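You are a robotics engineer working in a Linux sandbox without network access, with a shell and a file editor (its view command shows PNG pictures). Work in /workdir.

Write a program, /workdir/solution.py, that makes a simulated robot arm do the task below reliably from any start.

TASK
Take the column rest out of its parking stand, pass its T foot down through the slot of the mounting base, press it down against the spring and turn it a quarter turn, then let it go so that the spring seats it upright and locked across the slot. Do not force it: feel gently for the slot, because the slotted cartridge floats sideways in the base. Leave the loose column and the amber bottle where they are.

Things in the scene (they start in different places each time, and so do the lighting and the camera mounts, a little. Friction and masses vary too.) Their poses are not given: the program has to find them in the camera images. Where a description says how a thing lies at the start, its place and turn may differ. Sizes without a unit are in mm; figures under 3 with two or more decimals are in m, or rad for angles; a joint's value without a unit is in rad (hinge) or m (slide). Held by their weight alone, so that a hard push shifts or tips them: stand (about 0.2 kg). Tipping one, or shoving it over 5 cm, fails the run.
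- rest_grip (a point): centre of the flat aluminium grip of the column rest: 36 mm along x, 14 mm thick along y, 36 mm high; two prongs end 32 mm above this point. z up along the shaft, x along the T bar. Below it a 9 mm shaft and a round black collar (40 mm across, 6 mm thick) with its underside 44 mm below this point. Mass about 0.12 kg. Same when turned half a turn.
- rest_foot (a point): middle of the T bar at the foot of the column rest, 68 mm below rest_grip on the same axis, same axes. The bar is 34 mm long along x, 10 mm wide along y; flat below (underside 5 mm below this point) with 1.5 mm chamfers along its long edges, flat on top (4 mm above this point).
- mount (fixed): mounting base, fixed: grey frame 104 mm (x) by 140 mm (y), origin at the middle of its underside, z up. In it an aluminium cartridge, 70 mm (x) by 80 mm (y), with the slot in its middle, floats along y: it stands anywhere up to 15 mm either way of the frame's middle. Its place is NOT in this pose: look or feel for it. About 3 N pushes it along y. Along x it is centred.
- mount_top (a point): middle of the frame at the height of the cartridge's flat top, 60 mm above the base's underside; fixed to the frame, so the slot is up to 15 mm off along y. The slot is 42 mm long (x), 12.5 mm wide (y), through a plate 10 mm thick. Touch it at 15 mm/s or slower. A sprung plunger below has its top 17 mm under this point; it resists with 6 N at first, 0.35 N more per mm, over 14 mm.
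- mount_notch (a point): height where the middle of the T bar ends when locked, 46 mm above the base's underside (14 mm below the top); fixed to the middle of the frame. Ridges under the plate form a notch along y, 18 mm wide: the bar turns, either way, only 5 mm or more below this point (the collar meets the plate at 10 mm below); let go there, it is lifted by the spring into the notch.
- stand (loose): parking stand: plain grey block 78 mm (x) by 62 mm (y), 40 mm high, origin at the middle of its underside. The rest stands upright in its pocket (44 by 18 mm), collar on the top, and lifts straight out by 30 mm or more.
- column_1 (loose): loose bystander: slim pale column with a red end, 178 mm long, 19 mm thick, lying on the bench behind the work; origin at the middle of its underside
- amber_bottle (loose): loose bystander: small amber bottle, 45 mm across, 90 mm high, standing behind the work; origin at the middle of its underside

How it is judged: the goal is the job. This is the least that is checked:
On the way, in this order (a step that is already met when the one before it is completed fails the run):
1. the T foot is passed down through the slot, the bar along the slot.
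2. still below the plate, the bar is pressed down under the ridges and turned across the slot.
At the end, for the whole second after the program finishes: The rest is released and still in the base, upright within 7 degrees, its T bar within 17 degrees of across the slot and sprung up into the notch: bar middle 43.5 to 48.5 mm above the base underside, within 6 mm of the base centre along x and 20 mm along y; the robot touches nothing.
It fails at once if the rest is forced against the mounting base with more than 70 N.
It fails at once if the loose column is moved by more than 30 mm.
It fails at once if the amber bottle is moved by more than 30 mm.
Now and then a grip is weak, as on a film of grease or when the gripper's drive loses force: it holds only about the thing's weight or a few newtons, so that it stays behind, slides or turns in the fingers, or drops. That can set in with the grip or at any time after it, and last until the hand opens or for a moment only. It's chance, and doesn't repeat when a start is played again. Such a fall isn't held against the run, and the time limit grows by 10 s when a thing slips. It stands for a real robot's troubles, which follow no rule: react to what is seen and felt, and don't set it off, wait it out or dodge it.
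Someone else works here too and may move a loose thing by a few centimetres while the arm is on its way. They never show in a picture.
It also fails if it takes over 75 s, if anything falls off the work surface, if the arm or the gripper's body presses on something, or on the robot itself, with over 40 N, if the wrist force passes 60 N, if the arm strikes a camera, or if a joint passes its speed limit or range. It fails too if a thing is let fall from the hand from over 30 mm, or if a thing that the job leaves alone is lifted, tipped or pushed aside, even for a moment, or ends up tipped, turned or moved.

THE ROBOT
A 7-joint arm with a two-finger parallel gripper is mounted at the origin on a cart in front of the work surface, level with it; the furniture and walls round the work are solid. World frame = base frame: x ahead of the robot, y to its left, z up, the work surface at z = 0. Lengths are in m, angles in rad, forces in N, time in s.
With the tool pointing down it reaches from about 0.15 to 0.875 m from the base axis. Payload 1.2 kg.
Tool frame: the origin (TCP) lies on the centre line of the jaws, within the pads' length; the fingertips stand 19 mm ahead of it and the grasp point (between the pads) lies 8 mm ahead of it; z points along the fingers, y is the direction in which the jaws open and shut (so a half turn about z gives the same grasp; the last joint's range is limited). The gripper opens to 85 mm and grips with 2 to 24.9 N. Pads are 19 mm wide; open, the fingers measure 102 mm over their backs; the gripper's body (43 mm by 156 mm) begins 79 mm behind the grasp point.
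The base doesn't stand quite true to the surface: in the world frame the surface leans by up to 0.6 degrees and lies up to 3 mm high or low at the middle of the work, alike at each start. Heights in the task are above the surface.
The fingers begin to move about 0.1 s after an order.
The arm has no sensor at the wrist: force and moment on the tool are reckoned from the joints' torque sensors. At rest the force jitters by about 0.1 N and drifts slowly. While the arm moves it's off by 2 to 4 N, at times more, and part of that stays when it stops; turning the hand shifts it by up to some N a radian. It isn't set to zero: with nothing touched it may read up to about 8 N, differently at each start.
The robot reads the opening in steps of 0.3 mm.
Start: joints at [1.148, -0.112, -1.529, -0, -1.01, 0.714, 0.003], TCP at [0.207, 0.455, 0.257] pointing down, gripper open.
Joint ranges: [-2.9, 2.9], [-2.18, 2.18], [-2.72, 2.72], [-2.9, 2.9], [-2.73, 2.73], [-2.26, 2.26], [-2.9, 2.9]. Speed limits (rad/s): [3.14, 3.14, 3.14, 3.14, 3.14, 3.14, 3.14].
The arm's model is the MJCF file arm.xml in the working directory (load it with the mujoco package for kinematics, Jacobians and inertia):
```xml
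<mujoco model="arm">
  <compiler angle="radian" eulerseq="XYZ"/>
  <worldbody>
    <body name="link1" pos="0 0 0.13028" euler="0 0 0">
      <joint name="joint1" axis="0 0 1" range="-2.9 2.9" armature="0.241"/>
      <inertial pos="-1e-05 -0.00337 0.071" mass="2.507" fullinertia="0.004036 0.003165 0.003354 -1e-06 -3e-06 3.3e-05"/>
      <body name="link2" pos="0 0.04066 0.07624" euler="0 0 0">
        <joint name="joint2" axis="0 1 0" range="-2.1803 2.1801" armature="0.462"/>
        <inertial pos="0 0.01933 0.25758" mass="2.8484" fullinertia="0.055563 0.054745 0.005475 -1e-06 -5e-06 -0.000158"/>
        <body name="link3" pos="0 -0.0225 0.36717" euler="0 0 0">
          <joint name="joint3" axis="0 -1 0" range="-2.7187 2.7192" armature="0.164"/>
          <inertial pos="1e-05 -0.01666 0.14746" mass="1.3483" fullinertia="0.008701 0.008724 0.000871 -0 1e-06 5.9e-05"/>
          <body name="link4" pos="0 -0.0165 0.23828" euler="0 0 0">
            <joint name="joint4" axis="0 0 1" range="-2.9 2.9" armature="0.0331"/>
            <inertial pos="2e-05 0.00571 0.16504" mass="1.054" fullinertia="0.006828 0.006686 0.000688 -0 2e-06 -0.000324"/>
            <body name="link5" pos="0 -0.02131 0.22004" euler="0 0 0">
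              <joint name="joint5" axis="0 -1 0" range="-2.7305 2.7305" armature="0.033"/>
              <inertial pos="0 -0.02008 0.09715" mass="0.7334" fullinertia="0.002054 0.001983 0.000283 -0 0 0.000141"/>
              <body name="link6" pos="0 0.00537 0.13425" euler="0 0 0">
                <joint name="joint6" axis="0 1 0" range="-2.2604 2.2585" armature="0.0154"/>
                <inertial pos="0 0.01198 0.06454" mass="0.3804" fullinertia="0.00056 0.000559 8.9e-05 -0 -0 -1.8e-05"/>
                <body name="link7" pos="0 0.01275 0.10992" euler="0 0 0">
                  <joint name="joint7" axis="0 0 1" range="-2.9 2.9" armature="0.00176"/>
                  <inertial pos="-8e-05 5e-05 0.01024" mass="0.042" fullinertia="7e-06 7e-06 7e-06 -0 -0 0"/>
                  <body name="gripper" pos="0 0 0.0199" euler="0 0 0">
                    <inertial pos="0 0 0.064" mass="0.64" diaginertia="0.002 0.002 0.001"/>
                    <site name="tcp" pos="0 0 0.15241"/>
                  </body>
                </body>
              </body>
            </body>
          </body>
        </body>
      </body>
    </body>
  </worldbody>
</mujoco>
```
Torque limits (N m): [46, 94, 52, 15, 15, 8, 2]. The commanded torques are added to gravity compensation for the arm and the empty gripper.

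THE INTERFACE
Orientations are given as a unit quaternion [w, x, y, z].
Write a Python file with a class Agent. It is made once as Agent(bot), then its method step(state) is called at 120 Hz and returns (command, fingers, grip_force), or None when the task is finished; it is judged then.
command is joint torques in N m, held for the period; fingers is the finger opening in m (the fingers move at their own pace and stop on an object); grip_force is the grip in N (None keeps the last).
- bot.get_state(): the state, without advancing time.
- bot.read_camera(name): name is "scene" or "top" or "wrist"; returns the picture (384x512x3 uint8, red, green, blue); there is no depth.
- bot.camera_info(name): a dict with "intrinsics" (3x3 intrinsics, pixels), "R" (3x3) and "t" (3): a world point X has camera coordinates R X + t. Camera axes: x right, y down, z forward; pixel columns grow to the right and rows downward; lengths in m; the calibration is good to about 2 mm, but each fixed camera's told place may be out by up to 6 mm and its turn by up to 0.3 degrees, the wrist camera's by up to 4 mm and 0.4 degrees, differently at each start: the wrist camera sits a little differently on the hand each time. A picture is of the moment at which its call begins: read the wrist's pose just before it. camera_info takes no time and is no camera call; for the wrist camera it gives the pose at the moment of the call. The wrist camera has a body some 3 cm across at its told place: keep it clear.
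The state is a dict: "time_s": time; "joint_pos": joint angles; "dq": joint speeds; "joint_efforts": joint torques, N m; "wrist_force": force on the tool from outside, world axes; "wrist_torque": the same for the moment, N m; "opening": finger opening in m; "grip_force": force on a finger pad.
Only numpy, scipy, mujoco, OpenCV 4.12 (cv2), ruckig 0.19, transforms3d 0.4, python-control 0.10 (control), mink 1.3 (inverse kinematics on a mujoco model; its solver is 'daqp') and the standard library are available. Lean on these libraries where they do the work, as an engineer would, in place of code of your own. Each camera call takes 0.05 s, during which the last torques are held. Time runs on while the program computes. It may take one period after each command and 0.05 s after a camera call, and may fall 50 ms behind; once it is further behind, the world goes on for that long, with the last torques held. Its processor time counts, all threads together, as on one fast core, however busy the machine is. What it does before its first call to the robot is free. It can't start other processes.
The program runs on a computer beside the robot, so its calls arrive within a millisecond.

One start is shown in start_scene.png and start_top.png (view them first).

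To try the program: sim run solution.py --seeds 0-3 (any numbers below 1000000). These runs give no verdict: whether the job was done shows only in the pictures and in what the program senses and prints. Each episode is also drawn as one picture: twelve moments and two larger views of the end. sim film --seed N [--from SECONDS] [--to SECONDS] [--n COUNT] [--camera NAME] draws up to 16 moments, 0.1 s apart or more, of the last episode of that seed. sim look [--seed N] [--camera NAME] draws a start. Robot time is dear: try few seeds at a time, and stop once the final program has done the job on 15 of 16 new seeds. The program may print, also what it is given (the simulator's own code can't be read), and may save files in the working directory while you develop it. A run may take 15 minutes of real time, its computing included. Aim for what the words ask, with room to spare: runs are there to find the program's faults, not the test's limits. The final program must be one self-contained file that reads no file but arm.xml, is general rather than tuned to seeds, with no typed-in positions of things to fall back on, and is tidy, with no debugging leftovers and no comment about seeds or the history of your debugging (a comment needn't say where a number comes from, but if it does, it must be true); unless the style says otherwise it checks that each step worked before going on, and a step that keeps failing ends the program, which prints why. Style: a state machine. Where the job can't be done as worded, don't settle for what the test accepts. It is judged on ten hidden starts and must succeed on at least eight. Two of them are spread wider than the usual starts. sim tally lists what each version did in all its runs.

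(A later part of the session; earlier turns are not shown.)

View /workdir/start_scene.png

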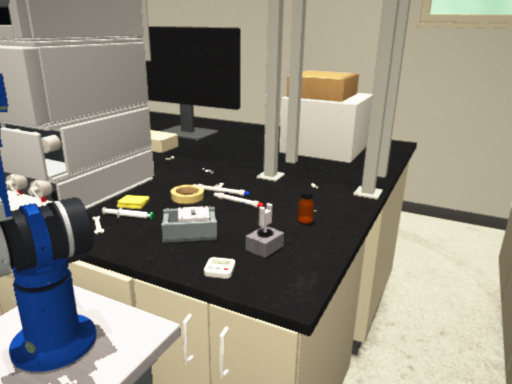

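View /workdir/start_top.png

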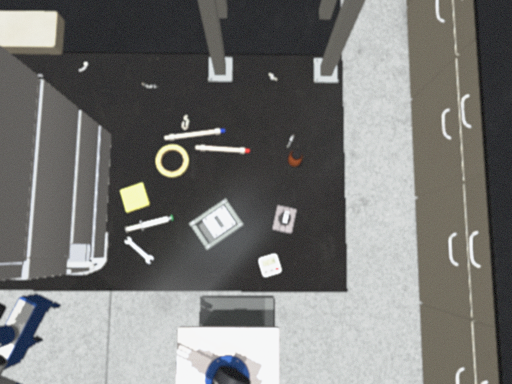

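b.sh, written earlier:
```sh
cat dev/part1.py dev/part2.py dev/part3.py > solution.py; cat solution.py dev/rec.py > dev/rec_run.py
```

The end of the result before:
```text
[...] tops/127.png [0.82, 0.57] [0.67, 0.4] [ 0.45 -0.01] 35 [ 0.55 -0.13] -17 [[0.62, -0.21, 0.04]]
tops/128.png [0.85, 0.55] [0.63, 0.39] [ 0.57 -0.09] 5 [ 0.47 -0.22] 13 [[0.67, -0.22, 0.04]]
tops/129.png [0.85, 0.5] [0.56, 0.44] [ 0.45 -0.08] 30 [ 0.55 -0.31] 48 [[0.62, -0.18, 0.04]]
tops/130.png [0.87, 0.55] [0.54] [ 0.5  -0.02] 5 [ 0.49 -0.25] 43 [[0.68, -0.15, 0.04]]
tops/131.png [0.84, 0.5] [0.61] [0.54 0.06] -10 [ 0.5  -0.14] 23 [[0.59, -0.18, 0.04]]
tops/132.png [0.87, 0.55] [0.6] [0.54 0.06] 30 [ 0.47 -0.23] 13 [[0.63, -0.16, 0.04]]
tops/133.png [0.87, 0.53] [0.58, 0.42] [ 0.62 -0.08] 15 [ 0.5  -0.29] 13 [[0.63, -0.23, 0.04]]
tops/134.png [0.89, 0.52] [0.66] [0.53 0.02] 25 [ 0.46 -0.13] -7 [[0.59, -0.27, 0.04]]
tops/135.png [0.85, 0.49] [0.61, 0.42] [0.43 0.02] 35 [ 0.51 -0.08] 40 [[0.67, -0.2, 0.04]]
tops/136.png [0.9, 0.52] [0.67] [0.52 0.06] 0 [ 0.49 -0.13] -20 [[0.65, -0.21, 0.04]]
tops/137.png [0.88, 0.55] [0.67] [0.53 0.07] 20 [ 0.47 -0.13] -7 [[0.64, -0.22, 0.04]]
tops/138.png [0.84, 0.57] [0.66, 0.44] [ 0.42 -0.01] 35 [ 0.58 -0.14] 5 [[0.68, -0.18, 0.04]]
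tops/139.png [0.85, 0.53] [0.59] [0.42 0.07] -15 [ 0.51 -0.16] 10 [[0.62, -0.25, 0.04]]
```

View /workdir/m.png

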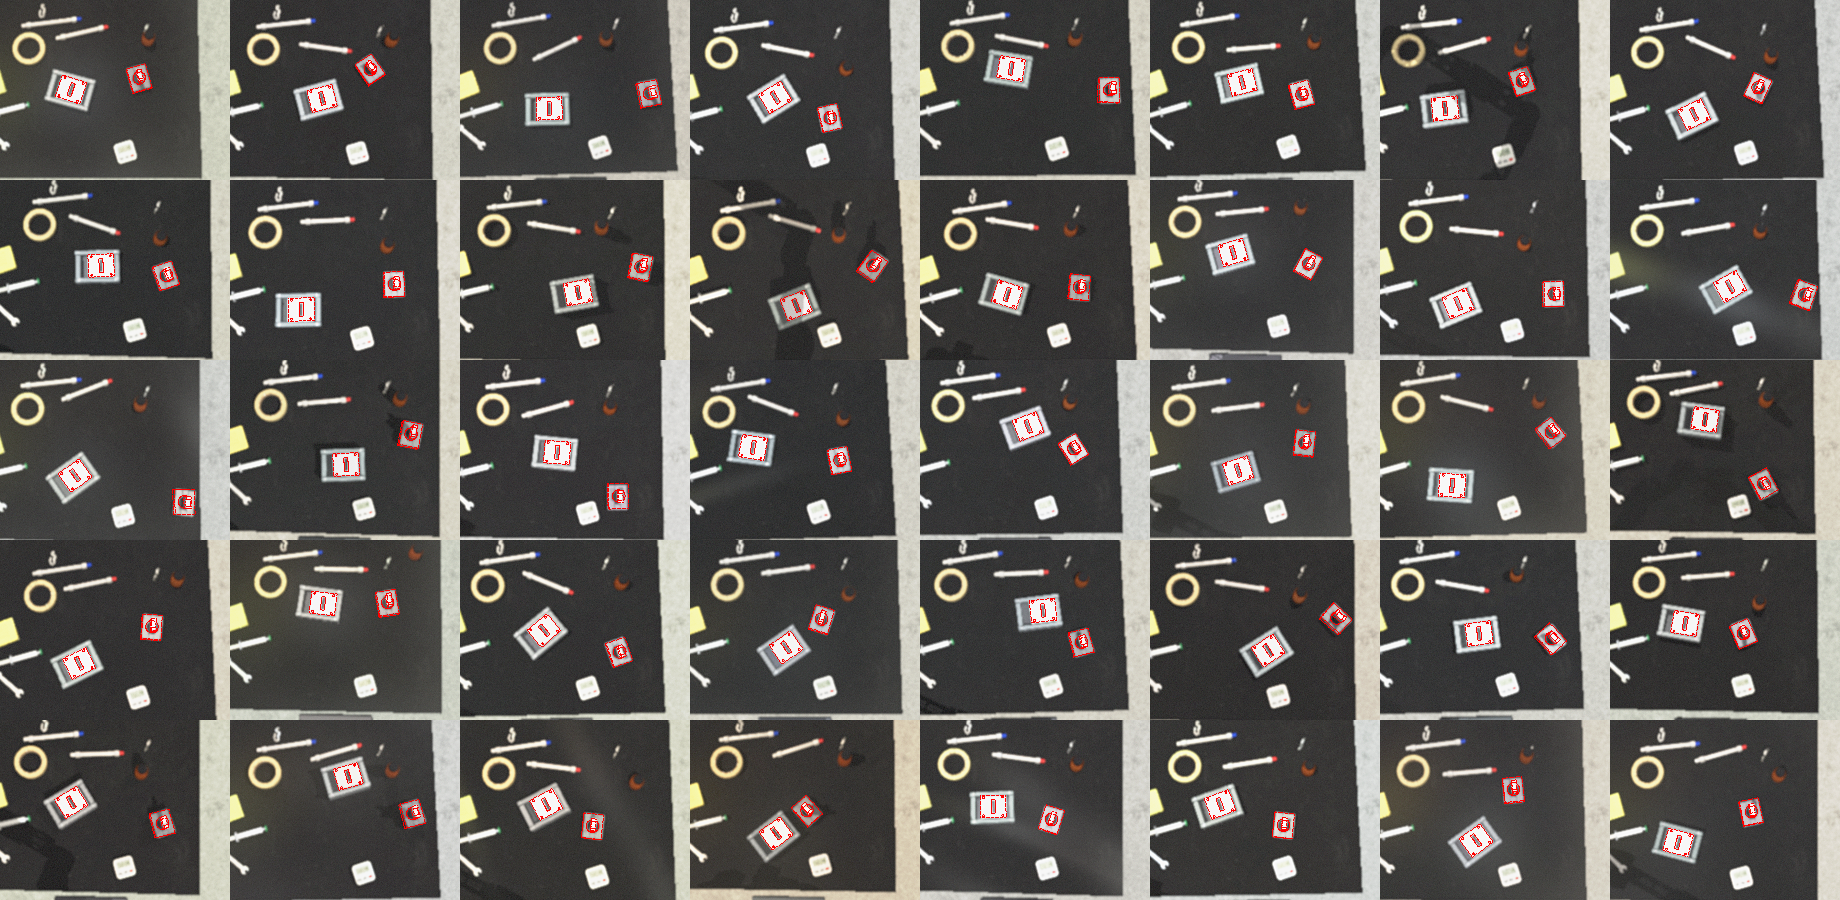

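```bash
cd /workdir; python dev/show.py data/r21434.pkl 15 18.6; cp m.png m3.png; echo; python dev/show.py data/r53648.pkl 9 20.1; cp m.png m4.png; echo; python dev/show.py data/r78913.pkl 16 60 | awk '$3>0.45'; python -c "
import cv2,numpy as np,pickle
a=[cv2.imread(f'pics/{n}.png')[675:] for n in ('film_23_21','film_24_22')]
P=[p for p in pickle.load(open('data/r78913.pkl','rb'))['pics'] if p['t']>16]
print([p['t'] for p in P])
cv2.imwrite('m3.png',np.vstack(a+[np.hstack([cv2.resize(p['img'][...,::-1],(400,300)) for p in P[k:k+3]]) for k in (0,3)]))"
```

View /workdir/m3.png

View /workdir/m2.png

```text
17.4 REST 0.20 w[510.9, -44.5, 176.8, -11.8, -1.4, -0.0] hand[0.3, -0.6, 1.4, 0.1, -0.4, 0.1] slot[1.7, -0.9, 117.2, 0.2, -1.4, -0.0]
17.6 REST 0.30 w[523.7, -43.7, 146.7, -11.8, 23.5, 0.1] hand[12.1, 2.9, -28.9, 0.2, 24.5, 0.2] slot[14.0, 2.5, 87.1, 0.2, 23.5, 0.1]
18.2 REST 0.15 w[511.1, -44.3, 177.2, -12.2, -1.2, -0.1] hand[0.7, 0.1, 1.9, 0.1, -0.3, 0.1] slot[1.8, -0.7, 117.6, -0.2, -1.2, -0.1]
18.5 REST 0.28 w[524.0, -43.6, 148.8, -12.3, 22.7, -0.0] hand[12.7, 3.7, -26.7, 0.1, 23.7, 0.2] slot[14.3, 2.7, 89.2, -0.3, 22.7, -0.0]

9.3 PARKED_REST 0.88 w[527.2, -124.7, 82.3, -22.3, -0.3, -0.3] hand[-1.6, 1.6, -77.9, -0.2, -0.3, -0.3] slot[-100.0, -128.7, 23.6, -42.8, -0.3, -0.3]
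9.4 REST 0.79 w[527.1, -124.5, 82.2, -22.8, -0.3, -0.2] hand[-1.8, 1.8, -78.0, -0.7, -0.3, -0.3] slot[-100.0, -128.5, 23.5, -43.3, -0.3, -0.2]
11.6 REST 0.82 w[527.1, -124.5, 82.7, -22.2, 0.0, -0.0] hand[-0.0, 0.1, 0.2, 0.6, 0.0, -0.0] slot[-100.0, -128.4, 24.0, -42.7, 0.0, -0.0]
12.7 REST 0.81 w[527.3, -124.4, 82.9, -22.8, 0.2, 0.1] hand[0.1, 0.1, 0.4, -0.0, 0.2, 0.1] slot[-99.7, -128.4, 24.3, -43.3, 0.2, 0.1]
13.8 REST 0.80 w[527.6, -124.5, 97.8, -22.8, 0.1, 0.2] hand[0.2, 0.1, 0.4, 0.0, 0.2, 0.2] slot[-99.5, -128.6, 39.2, -43.3, 0.1, 0.2]
19.2 FALLEN_REST 0.29 w[645.8, -55.5, 22.8, 105.8, 2.7, 100.7] hand[85.4, 79.0, -167.2, -164.8, 2.7, 100.7] slot[35.4, -105.4, -35.8, 85.3, 2.7, 100.7]
19.2 FALLEN_REST 0.29 w[487.6, -134.1, 11.8, -113.4, -1.6, 92.4] hand[162.6, -79.9, -178.2, -23.9, -1.6, 92.4] slot[-140.3, -123.6, -46.9, -133.9, -1.6, 92.4]
19.5 FALLEN_REST 0.30 w[638.2, -36.8, 13.7, -84.8, -1.2, 99.1] hand[66.7, 71.6, -176.2, 4.7, -1.2, 99.1] slot[34.8, -85.2, -44.9, -105.3, -1.2, 99.1]
19.6 FALLEN_REST 0.32 w[637.9, -36.8, 14.1, -84.5, -0.1, 99.0] hand[66.7, 71.3, -175.9, 5.0, -0.1, 99.0] slot[34.6, -85.1, -44.6, -105.0, -0.1, 99.0]
19.9 FALLEN_REST 0.83 w[643.1, -44.7, 20.1, -124.2, 88.1, -139.0] hand[74.6, 76.4, -169.8, -34.8, 88.1, -139.0] slot[36.7, -94.3, -38.5, -144.7, 88.1, -139.0]
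20.0 FALLEN_REST 0.77 w[645.0, -44.3, 22.3, -6.5, 84.8, -21.5] hand[74.3, 78.2, -167.6, 83.0, 84.8, -21.4] slot[38.5, -94.6, -36.3, -27.0, 84.8, -21.5]

21.6 REST 0.78 w[484.2, -314.1, 85.7, 3.2, -0.3, 0.5] hand[62.6, 4.5, -104.2, 122.4, -0.3, 0.6] slot[-143.4, -197.1, 25.5, -9.6, -0.3, 0.5]
25.9 REST 0.88 w[483.8, -313.9, 85.4, 4.8, -0.1, 0.4] hand[-0.3, -0.3, -70.1, 71.0, -0.1, 0.4] slot[-143.7, -196.8, 25.2, -8.0, -0.1, 0.4]
26.0 REST 0.88 w[483.8, -313.9, 85.4, 4.8, -0.1, 0.4] hand[-0.3, -0.3, -70.1, 71.0, -0.1, 0.4] slot[-143.7, -196.8, 25.2, -8.0, -0.1, 0.4]
26.1 REST 0.88 w[483.8, -313.9, 85.4, 4.8, -0.1, 0.4] hand[0.0, 0.5, -70.9, 1.7, -0.1, 0.4] slot[-143.7, -196.8, 25.2, -8.0, -0.1, 0.4]
29.3 REST 0.80 w[483.1, -313.7, 84.2, 5.2, -0.2, -0.1] hand[-0.8, 0.2, -1.6, 0.4, -0.2, -0.1] slot[-144.4, -196.5, 23.9, -7.6, -0.2, -0.1]
30.4 REST 0.82 w[483.3, -313.7, 84.3, 4.8, -0.1, 0.0] hand[-0.7, 0.3, -1.5, 0.0, -0.1, 0.1] slot[-144.2, -196.5, 24.0, -8.0, -0.1, 0.0]
31.6 REST 0.80 w[483.0, -313.6, 99.4, 4.8, -0.1, 0.1] hand[-0.8, 0.3, -1.7, 0.0, -0.1, 0.1] slot[-144.4, -196.3, 39.1, -8.0, -0.1, 0.1]
34.4 REST 0.75 w[579.9, -90.3, 175.3, 13.0, 0.4, -0.1] hand[-0.8, 0.3, -1.5, 0.1, 0.2, 0.0] slot[-0.4, -0.1, 115.1, 0.2, 0.4, -0.1]
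35.4 REST 0.74 w[580.1, -89.9, 140.3, 13.0, -0.2, -0.1] hand[-1.0, 0.4, -1.8, 0.1, -0.0, 0.0] slot[-0.2, 0.3, 80.1, 0.2, -0.2, -0.1]
35.4 CARTRIDGE 0.72 w[580.3, -90.2, 60.3, 12.8, -0.0, 0.0] hand[-1.1, 0.2, -81.9, -0.1, 0.2, 0.1] slot[-0.0, -0.0, 0.0, -0.0, -0.0, 0.0]
38.5 REST 0.77 w[580.2, -89.9, 116.2, 12.8, -0.3, 0.0] hand[-1.2, 0.4, -2.1, 0.1, -0.3, 0.1] slot[-0.0, 0.2, 55.9, 0.0, -0.3, 0.0]
40.5 REST 0.76 w[580.7, -90.0, 102.9, 12.9, -0.6, -0.1] hand[-1.4, 0.5, -2.3, 0.1, -0.8, -0.0] slot[0.4, 0.1, 42.7, 0.1, -0.6, -0.1]
43.0 REST 0.73 w[580.4, -91.2, 107.0, -76.9, 1.0, 0.2] hand[-0.6, 0.1, -1.4, 0.1, 0.2, 0.2] slot[-0.2, -1.0, 46.7, -89.7, 1.0, 0.2]
47.2 REST 0.49 w[574.2, -91.7, 109.6, -84.9, 0.7, -0.9] hand[-1.9, -1.4, -68.9, -76.8, 0.7, -0.9] slot[-6.3, -0.1, 49.4, -97.7, 0.7, -0.9]
47.2 REST 0.85 w[571.3, -92.0, 109.3, -77.7, 0.4, 3.2] hand[-4.7, -2.1, -69.2, -69.6, 0.4, 3.2] slot[-9.2, 0.2, 49.0, -90.5, 0.4, 3.2]
47.3 REST 0.85 w[571.3, -92.0, 109.2, -77.5, 0.3, 3.3] hand[1.4, -4.8, -69.7, -0.1, 0.3, 3.4] slot[-9.2, 0.2, 48.9, -90.3, 0.3, 3.3]
50.5 REST 0.83 w[571.5, -91.2, 108.0, -77.8, 0.2, 3.5] hand[-0.7, 0.3, -1.7, -0.1, 0.2, 3.5] slot[-8.9, 0.9, 47.7, -90.6, 0.2, 3.5]
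51.6 REST 0.65 w[572.4, -90.2, 106.4, -77.7, -0.1, 0.6] hand[-1.5, 0.4, -3.3, -0.1, -0.1, 0.5] slot[-7.8, 1.7, 46.1, -90.5, -0.1, 0.6]
53.0 REST 0.73 w[578.4, -90.3, 104.8, -77.8, 0.3, -0.2] hand[-0.7, 0.2, -1.4, -0.1, 0.1, 0.6] slot[-1.9, 0.3, 44.5, -90.6, 0.3, -0.2]
53.5 REST 0.71 w[581.1, -89.0, 106.2, -76.8, 0.3, 0.3] hand[-0.4, 0.0, -0.9, -0.2, 0.4, 0.8] slot[1.0, 0.9, 45.9, -89.6, 0.3, 0.3]
57.6 REST 0.73 w[583.7, -89.0, 114.6, -77.7, 0.6, 0.4] hand[-0.2, -1.2, -67.2, -70.0, 0.6, 0.4] slot[3.6, 0.4, 54.3, -90.5, 0.6, 0.4]
57.7 REST 0.72 w[583.7, -89.0, 114.6, -77.7, 0.6, 0.4] hand[-0.2, -1.2, -67.2, -70.0, 0.7, 0.4] slot[3.6, 0.3, 54.4, -90.5, 0.6, 0.4]
57.8 REST 0.73 w[583.7, -89.0, 114.6, -77.7, 0.6, 0.4] hand[-0.6, 0.4, -67.2, -0.4, 0.8, 0.5] slot[3.6, 0.4, 54.3, -90.5, 0.6, 0.4]
[18.0583, 19.8833, 24.2583, 25.8333, 29.25, 30.3417, 31.5917, 34.325, 35.2917, 38.4083, 40.4167, 42.9667, 45.4417, 47.0833, 50.4833, 51.5667, 52.9917, 53.3917, 55.9583, 57.5333]
```

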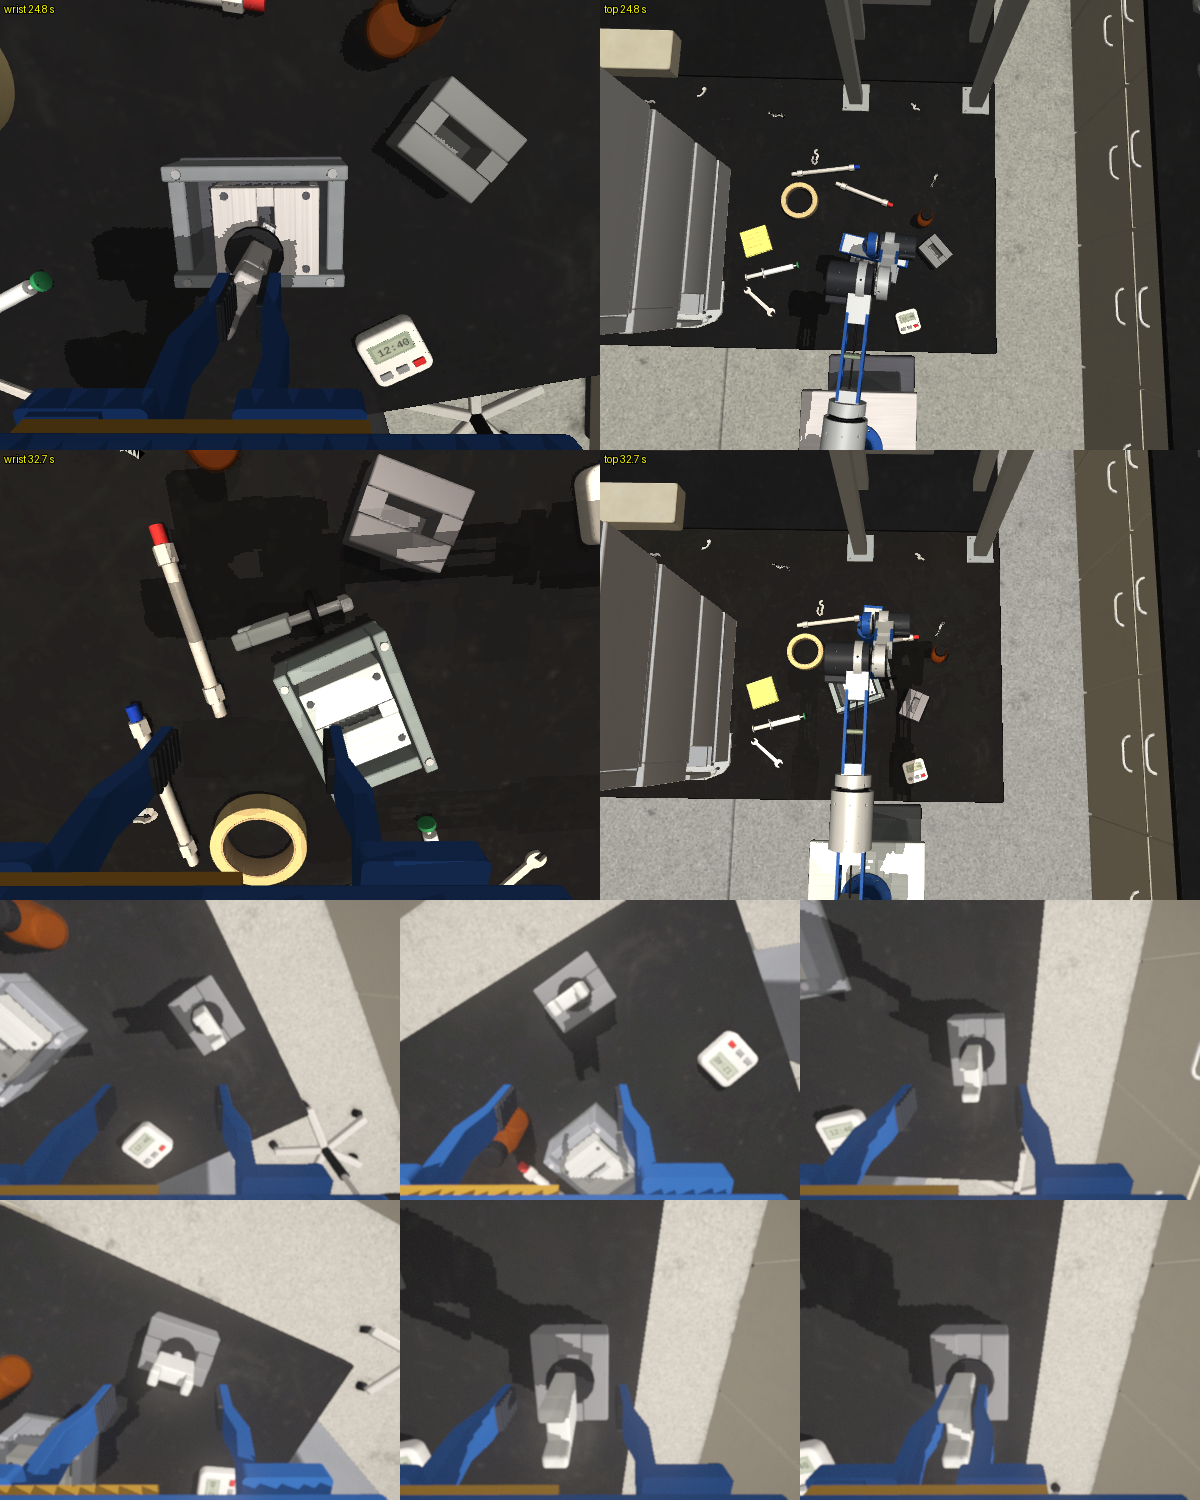

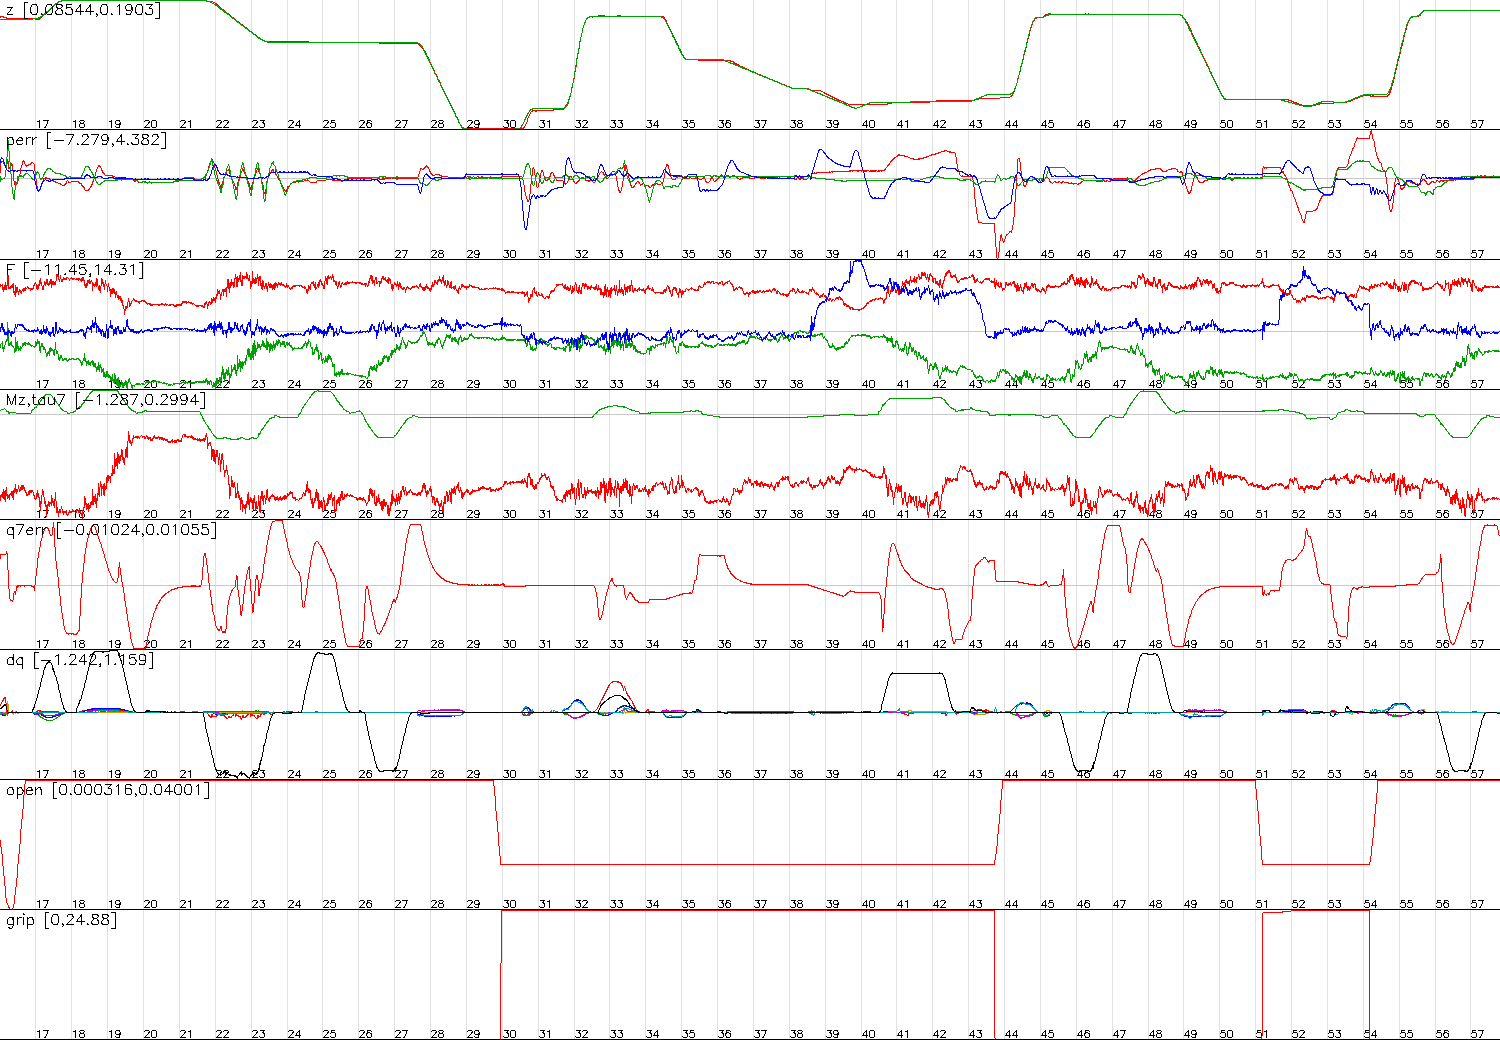

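```bash
cd /workdir; cat > dev/f.py <<'E'
import pickle,glob,numpy as np,mujoco
from plot import plot
np.set_printoptions(precision=3,suppress=True,linewidth=170)
m=mujoco.MjModel.from_xml_path('arm.xml');d=mujoco.MjData(m);A=[[] for _ in range(7)]
for f in glob.glob('data/r*.pkl'):
    L=[l for l in pickle.load(open(f,'rb'))['log']];G=lambda k:np.array([l[k] for l in L]);t=G('time_s');q=G('joint_pos');v=G('dq');tau=G('tau');a=np.gradient(np.gradient(G('qr'),axis=0),axis=0)*14400
    g=[];ff=[]
    for k in range(len(t)):
        d.qpos[:]=q[k];mujoco.mj_forward(m,d);g.append(d.qfrc_bias.copy());r=np.zeros(7);mujoco.mj_mulM(m,d,r,a[k]);ff.append(r)
    g=np.array(g);u=tau-np.array(ff);o=[]
    for j in range(7):
        k=(abs(v[:,j])>.02)&(G('grip_force')<1);X=np.c_[np.sign(v[:,j]),np.sign(v[:,j])*abs(g[:,j]),v[:,j],g[:,j],u[:,j]][k];A[j].append(X)
        if j in(1,2,4):o+=list(np.linalg.lstsq(X[:,[0,3]],X[:,4]-X[:,2],rcond=None)[0])+[abs(X[:,3]).mean()]
    print(f,np.array(o))
    if '78913' in f:
        k=(t>38)&(t<45);e=(q-np.roll(G('qr'),1,0))*1e3
        plot(t[k],[('perr',(G('p')-G('x')[:,:3])[k]*1e3),('ref',(G('x')[k]-G('x')[k][0])[:,[0,1,2,4,5]]*1e3),('qerr',e[k]),('tau23',tau[k][:,:3]),('tau456',tau[k][:,3:6]),('dqr',(G('qr')[k]-G('qr')[k][0])[:,:6]*1e3)],H=190)
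for j in range(7):
    X=np.vstack(A[j]);c=np.linalg.lstsq(X[:,:4],X[:,4],rcond=1e-6)[0];print(j+1,c,(X[:,:4]@c-X[:,4]).std())
E
python dev/f.py
```

View /workdir/m.png

```text
data/r49867.pkl [ 3.034 -0.007 11.168  2.688 -0.004 15.183  0.274 -0.022  1.166]
data/r31772.pkl [ 3.211  0.004 12.748  2.697 -0.004 15.23   0.279 -0.023  1.196]
data/r71551.pkl [ 3.151 -0.019 13.023  2.699 -0.003 15.244  0.273 -0.015  1.203]
data/r53648.pkl [ 3.463 -0.003 15.651  2.703 -0.002 15.375  0.29  -0.009  1.264]
data/r34394.pkl [ 3.178 -0.006 13.022  2.693 -0.003 15.25   0.283 -0.01   1.174]
data/r66730.pkl [ 3.424 -0.015 15.762  2.701 -0.003 15.343  0.281 -0.011  1.278]
data/r90331.pkl [ 2.951 -0.029 10.988  2.695 -0.004 15.199  0.271 -0.019  1.172]
data/r70473.pkl [ 3.282  0.009 13.354  2.703 -0.002 14.924  0.28  -0.012  0.978]
data/r51008.pkl [ 3.359  0.006 13.757  2.725 -0.005 15.276  0.284 -0.026  1.226]
data/r41661.pkl [ 3.013 -0.002 10.865  2.695 -0.004 15.185  0.274 -0.021  1.155]
data/r81683.pkl [ 3.245 -0.008 13.336  2.693 -0.003 15.242  0.274 -0.018  1.217]
data/r21434.pkl [ 3.081 -0.016 11.739  2.682 -0.004 15.197  0.271 -0.018  1.193]
data/r7352.pkl [ 3.101  0.    11.568  2.686 -0.002 14.799  0.277 -0.017  0.996]
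data/r78913.pkl [ 3.403 -0.002 15.085  2.689 -0.002 15.314  0.286 -0.011  1.219]
data/r69759.pkl [ 3.341  0.001 14.016  2.686 -0.001 14.881  0.284 -0.012  1.115]
data/r16915.pkl [ 3.176 -0.008 12.579  2.695 -0.003 15.226  0.276 -0.01   1.207]
data/r96251.pkl [ 2.919 -0.022 10.593  2.694 -0.002 15.202  0.279 -0.009  1.156]
data/r23493.pkl [ 3.236  0.002 12.955  2.698 -0.003 15.23   0.278 -0.02   1.196]
1 [0.822 0.    1.304 0.   ] 0.23475171501141412
2 [1.805 0.101 1.584 0.001] 0.21158367288955926
3 [ 1.712  0.06   1.443 -0.003] 0.17748446218368735
4 [0.082 0.157 0.944 0.003] 0.16227384968235029
5 [ 0.254  0.044  0.759 -0.016] 0.047297137916025314
6 [ 0.179  0.101  0.697 -0.008] 0.0263391647159805
7 [  0.032 143.8     0.227 -48.632] 0.008484799759565644
```

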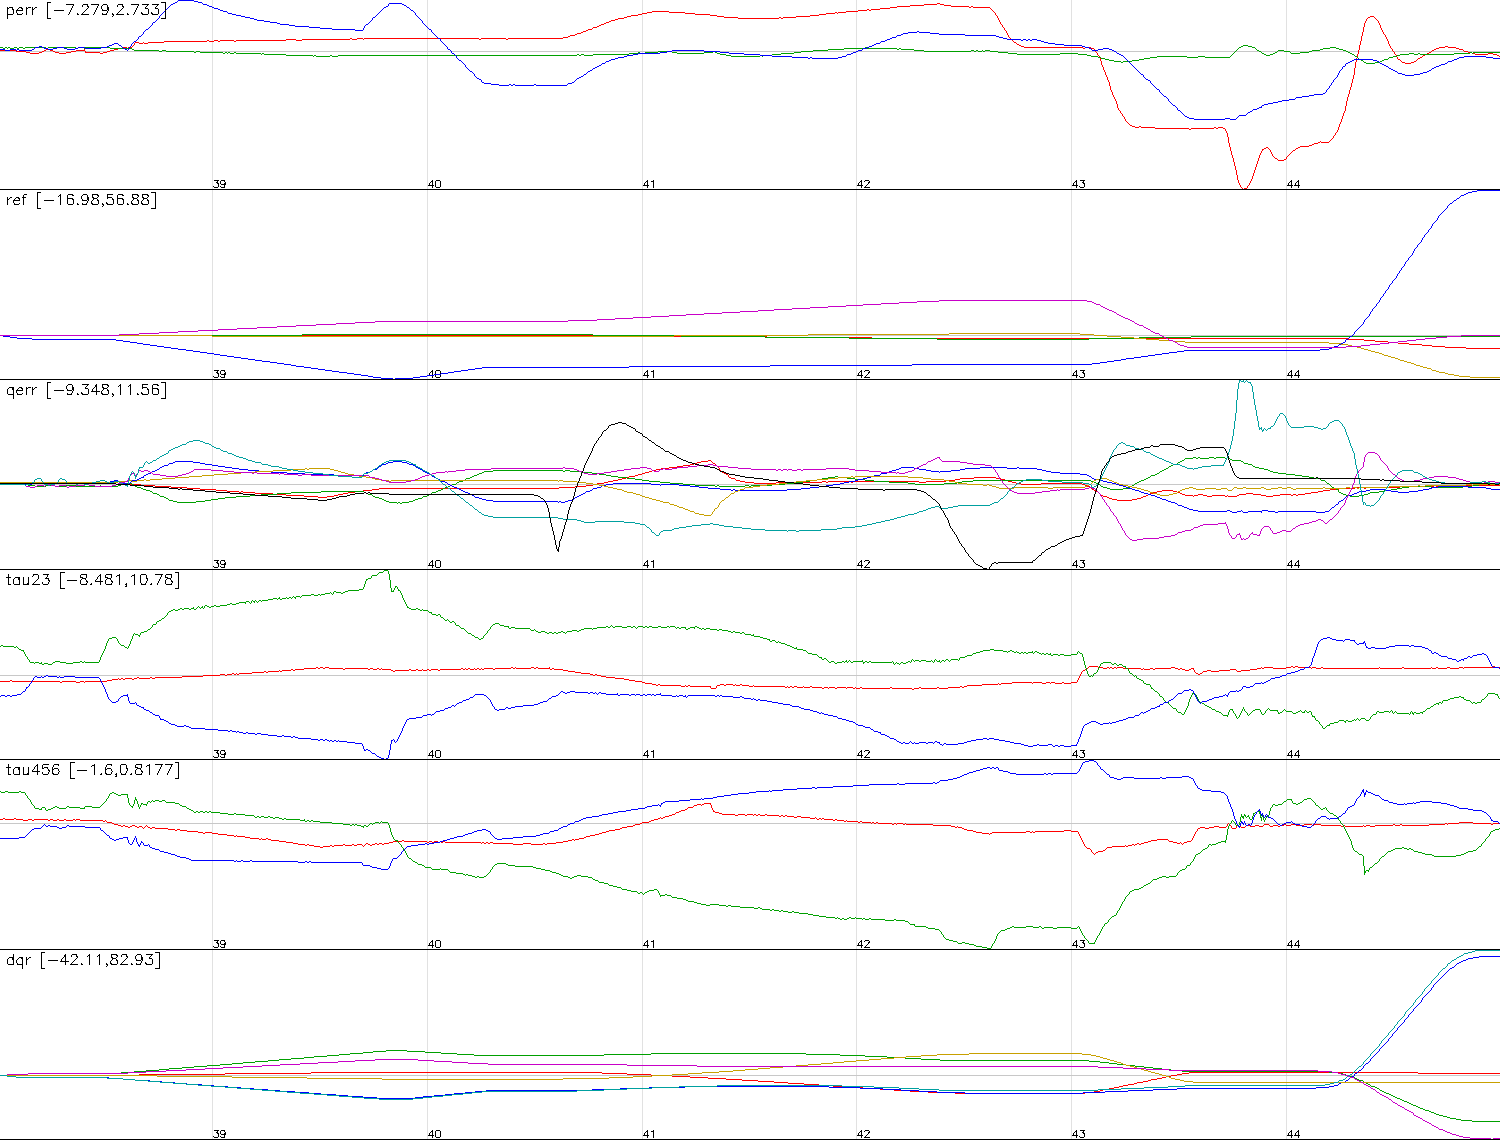

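```bash
cd /workdir; PYTHONPATH=dev python - <<'E'
from ed import *
s=open('dev/part2.py').read()
s=between(s,'    DRY_FRICTION','    TORQUE_LIMIT','''    DRY_FRICTION = np.array([0.75, 1.7, 1.6, 0.15, 0.24, 0.16, 0.03])
    LOAD_FRICTION = np.array([0, 0.1, 0.06, 0.05, 0.04, 0.08, 0])  # per N m of gravity load
    VISCOUS_FRICTION = np.array([1.3, 1.5, 1.4, 0.8, 0.75, 0.7, 0.22])
    INTEGRAL_RATE = 3.0
    INTEGRAL_LIMIT = np.array([1.5, 5, 4, 1, 1, 0.6, 0.1])
''')
s=rep(s,'''    def torque(self):
''','''    def torque(self, upward_force, in_contact):
        """Advance along the path, bearing an expected force on the tool.

        In contact the integral fades, as it would otherwise build up forces against the friction there.
        """
''')
s=between(s,'        self.integral = np.clip(self.integral +','        # The gears','''        growth = -3 * self.integral if in_contact else self.STIFFNESS * error
        self.integral = np.clip(self.integral + self.INTEGRAL_RATE * growth * DT,
                                -self.INTEGRAL_LIMIT, self.INTEGRAL_LIMIT)
        jacobian = np.zeros((3, 7))
        mujoco.mj_jacSite(self.model, self.data, jacobian, None, 0)
        support = -upward_force * jacobian[2]
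''')
s=between(s,'        friction = self.DRY','                       -self.TORQUE','''        dry = self.DRY_FRICTION + self.LOAD_FRICTION * np.abs(self.data.qfrc_bias + support)
        friction = dry * np.tanh(speed / 0.005) + self.VISCOUS_FRICTION * speed
        return np.clip(inertial + friction + support + self.STIFFNESS * error + self.integral + damping,
''')
s=rep(s,'''    def lag(self):
        """The wanted tool pose as seen from the real one."""
        return relative(self.tool, self.tool_at(self.path.current_position))''','''    def wanted_tool(self):
        return self.tool_at(self.path.current_position)''')
open('dev/part2.py','w').write(s)

s=open('dev/part3.py').read()
s=rep(s,'abs(heading(self.arm.lag))','abs(heading(relative(self.arm.tool, self.arm.wanted_tool)))')
s=rep(s,'self.arm.torque()','self.arm.torque(*self.expected_load())')
s=rep(s,'''    def height(self, rest):''','''    def expected_load(self):
        """The upward force that weight and spring should put on the tool, and whether the spring is pressed."""
        if self.held is None:
            return 0.0, False
        rest = self.arm.wanted_tool @ self.held
        pressed = FOOT_ON_PLUNGER - self.height(rest)
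        if pressed <= 0 or not self.in_slot(rest):
            return -REST_WEIGHT, False
        return SPRING_PRELOAD * min(pressed / MM, 1) + SPRING_RATE * pressed - REST_WEIGHT, True

    def height(self, rest):''')
s=rep(s,'PLATE_TOP = 60 * MM\n','PLATE_TOP = 60 * MM\nREST_WEIGHT = 1.2\nSPRING_PRELOAD, SPRING_RATE = 6.0, 0.35 / MM\n')
s=between(s,'    def measure_hold','    def feeble','''    def measure_hold(self, view=None, ignore=0.0):
        """See how the rest sits in the fingers. Returns how far its grip or foot has slipped, if over `ignore`."""
        view = view or (yield from self.look())
        self.check_held()
        along_jaws = np.abs(self.held[1, :3]) > 0.7
        freedom = np.r_[np.where(along_jaws, 1, 4) * MM, np.where(along_jaws, 4, 0.3) * DEG]
        match = yield from fit([view], REST, view.carrier @ self.held, freedom)
        if match.score < 0.65:
            slid = [view.carrier @ shift(z=slide * MM) @ pitch(swing * DEG) @ self.held
                    for slide in sorted(range(-24, 37, 4), key=abs) for swing in range(-30, 31, 6)]
            match = best_of([match, (yield from locate([view], REST, slid, 25 * MM, freedom))])
        if match.score < RECOGNISED:
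            twisted = [view.carrier @ shift(z=slide * MM) @ pitch(swing * DEG) @ self.held @ spin(twist * DEG)
                       for slide in range(0, 46, 5) for swing in (0, -10, 10) for twist in range(-50, 51, 10)]
            match = yield from locate([view], REST, twisted, 35 * MM, LOOSE)
        self.check_held()
        if match.score < RECOGNISED:
            raise Setback("the rest is not recognised between the fingers")
        held = relative(view.carrier, match.pose)
        slip = max(distance(held, self.held), distance(held @ FOOT, self.held @ FOOT))
        if slip <= ignore:
            return 0.0
        self.held = held
        return slip

''')
s=rep(s,'slip = yield from self.measure_hold()','slip = yield from self.measure_hold(ignore=2 * MM)')
s=rep(s,'''        yield from self.measure_hold()
        yield from self.put(across''','''        yield from self.measure_hold(ignore=2 * MM)
        yield from self.put(across''')
s=rep(s,'self.held is not None and self.slack < -4 * MM','self.held is not None and self.arm.state["opening"] < 7 * MM')
s=rep(s,'''self.arm.state["opening"] - (14 if abs(self.held[1, 1]) > 0.7 else 36) * MM''','''self.arm.state["opening"] - grip_width(self.held)''')
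s=rep(s,'def clearance(tool, eye, obstacles):','''def grip_width(held):
    """Size of the grip between the pads, from its pose in the tool frame."""
    return (14 if abs(held[1, 1]) > 0.7 else 36) * MM


def clearance(tool, opening, eye, obstacles):''')
s=between(s,'    spheres = [(0, side','    spheres += [(x, y','''    spheres = [(x, side * (opening / MM / 2 + 6 - 0.15 * z), z, 6)
               for x, side, z in product((-5, 5), (-1, 1), range(14, -70, -8))]
''')
s=rep(s,'OPEN, OPEN_FOR_LYING, SHUT = 70 * MM, 50 * MM, 0.0','OPEN, SHUT = 70 * MM, 0.0\nTIGHT_GAP = 12 * MM  # the fingers open only this much wider than a lying rest, for want of room')
s=rep(s,'OPEN_FOR_LYING if lies','grip_width(relative(grasp, self.rest)) + TIGHT_GAP if lies')
s=rep(s,'has_room(self, tool)','has_room(self, tool, held)');s=rep(s,'clearance(tool, self.wrist_eye','clearance(tool, grip_width(held) + TIGHT_GAP, self.wrist_eye')
s=rep(s,'''                if not lies(self.rest) or (all(map(self.has_room, tools)) and (yield from self.arm.can_follow(tools))):''','''                if not lies(self.rest) or (all(self.has_room(tool, held) for tool in tools)
                                           and (yield from self.arm.can_follow(tools))):''')
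s=rep(s,'''        if not (self.in_slot(self.rest) and lean(foot) < 5 * DEG and abs(askew) < 10 * DEG
                and abs(sunk) < 3 * MM and abs(foot[0, 3]) < 5 * MM):
            return State.REACH
''','''        if not self.in_slot(self.rest):
            return State.REACH
        if lean(foot) > 5 * DEG or abs(askew) > 10 * DEG or abs(sunk) > 2.2 * MM or abs(foot[0, 3]) > 5 * MM:
            raise Setback("the rest is in the slot but not locked", State.REACH)
''')
open('dev/part3.py','w').write(s)
E
sh b.sh; for p in "1.1 20" ".2 21" ".97 22"; do set -- $p; (cat dev/rec_run.py dev/drop.py; echo DROP=$1) > dev/drop_run.py; sim run dev/drop_run.py --seeds $2; done; python dev/show.py data/r78913.pkl 29 48
```

View /workdir/m2.png

```text
seed 20: ran (47.04 s, 0.29 s of it while the program computed)
  peaks (forces smoothed over 0.04 s; joint_speed as a share of its limit): {'wrist_N': 14.2, 'joint_speed': 0.52}
  printed:
    drop 15.0667
     15.7 s  CARRY: the rest has slipped out of the fingers
     45.5 s  locked: -0.5 deg from across the slot, leaning 0.9 deg, bar -2.3 mm off centre and 14.1 mm below the top
    data/r78913.pkl
seed 20 drawn, picture: /workdir/pics/film_25_20.png
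1 run
seed 21: stopped at 75.00 s: out of time (75.0 s, 1.59 s of it while the program computed)
  peaks (forces smoothed over 0.04 s; joint_speed as a share of its limit): {'wrist_N': 2.28, 'joint_speed': 0.59}
  printed:
    drop 15.9667
     17.1 s  CARRY: the rest has slipped out of the fingers
     29.9 s  SEARCH: the rest is nowhere to be seen
     43.4 s  SEARCH: the rest is nowhere to be seen
     60.9 s  GRASP: the fingers did not close on the grip
     66.5 s  INSPECT: the rest is not under the hand
    data/r21434.pkl
seed 21 drawn, picture: /workdir/pics/film_26_21.png
1 run
seed 22: ran (31.07 s, 0.08 s of it while the program computed)
  peaks (forces smoothed over 0.04 s; joint_speed as a share of its limit): {'wrist_N': 1.9, 'joint_speed': 0.51}
  printed:
    drop 15.2583
     15.9 s  CARRY: the rest has slipped out of the fingers
     19.8 s  REACH: the hand has no room to pick the rest up as it lies
     23.2 s  REACH: the hand has no room to pick the rest up as it lies
     26.7 s  REACH: the hand has no room to pick the rest up as it lies
     29.7 s  REACH: the hand has no room to pick the rest up as it lies
     29.7 s  giving up at SEARCH after 4 tries; last trouble: the hand has no room to pick the rest up as it lies
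    data/r53648.pkl
seed 22 drawn, picture: /workdir/pics/film_27_22.png
1 run
29.2 REST 0.79 w[485.4, -315.0, 84.3, -178.2, 0.0, -0.0] hand[-0.7, 0.3, -1.4, -180.0, 0.0, -0.1] slot[142.4, 198.3, 24.1, -11.0, 0.0, -0.0]
30.0 REST 0.80 w[485.8, -315.3, 99.5, -178.2, 0.1, -0.0] hand[-0.8, 0.3, -1.6, -180.0, -0.0, -0.1] slot[142.0, 198.6, 39.2, -10.9, 0.1, -0.0]
32.3 REST 0.74 w[580.1, -90.1, 175.3, -167.1, -0.4, -0.1] hand[-0.7, 0.2, -1.2, -179.9, -0.4, -0.1] slot[0.3, -0.1, 115.1, 0.1, -0.4, -0.1]
33.3 REST 0.77 w[579.8, -90.8, 140.2, -167.1, 0.4, 0.2] hand[-1.0, 0.4, -1.7, -179.9, 0.1, -0.1] slot[0.7, 0.5, 79.9, 0.1, 0.4, 0.2]
33.3 CARTRIDGE 0.77 w[580.4, -90.2, 60.2, -167.2, 0.0, -0.0] hand[-0.8, 1.2, -81.6, 180.0, -0.3, -0.3] slot[0.0, 0.0, 0.0, 0.0, 0.0, -0.0]
36.3 REST 0.74 w[580.2, -90.2, 116.1, -167.2, 0.3, -0.0] hand[-1.2, 0.5, -2.0, -179.9, 0.4, -0.1] slot[0.2, -0.0, 55.8, 0.0, 0.3, -0.0]
38.2 REST 0.77 w[580.2, -90.2, 103.8, -167.2, 0.6, -0.0] hand[-1.5, 0.5, -2.1, -179.9, 0.9, -0.0] slot[0.2, 0.0, 43.6, 0.0, 0.6, -0.0]
40.6 REST 0.76 w[582.3, -89.9, 106.4, 103.0, -0.6, -0.4] hand[-0.7, 0.1, -1.4, -180.0, -0.3, -0.2] slot[-2.0, 0.2, 46.1, -89.8, -0.6, -0.4]
45.4 REST 0.72 w[582.0, -90.2, 114.1, 102.3, -0.6, -0.6] hand[-0.3, -0.9, -67.2, 109.8, -0.6, -0.6] slot[-1.6, 0.5, 53.9, -90.5, -0.6, -0.6]
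45.5 REST 0.72 w[582.0, -90.3, 114.1, 102.3, -0.6, -0.6] hand[-0.3, -0.9, -67.2, 109.8, -0.6, -0.6] slot[-1.6, 0.5, 53.9, -90.5, -0.6, -0.6]
45.5 REST 0.71 w[582.0, -90.2, 114.1, 102.3, -0.6, -0.6] hand[0.4, -0.5, -67.2, 179.3, -0.6, -0.6] slot[-1.6, 0.5, 53.9, -90.5, -0.6, -0.6]
```

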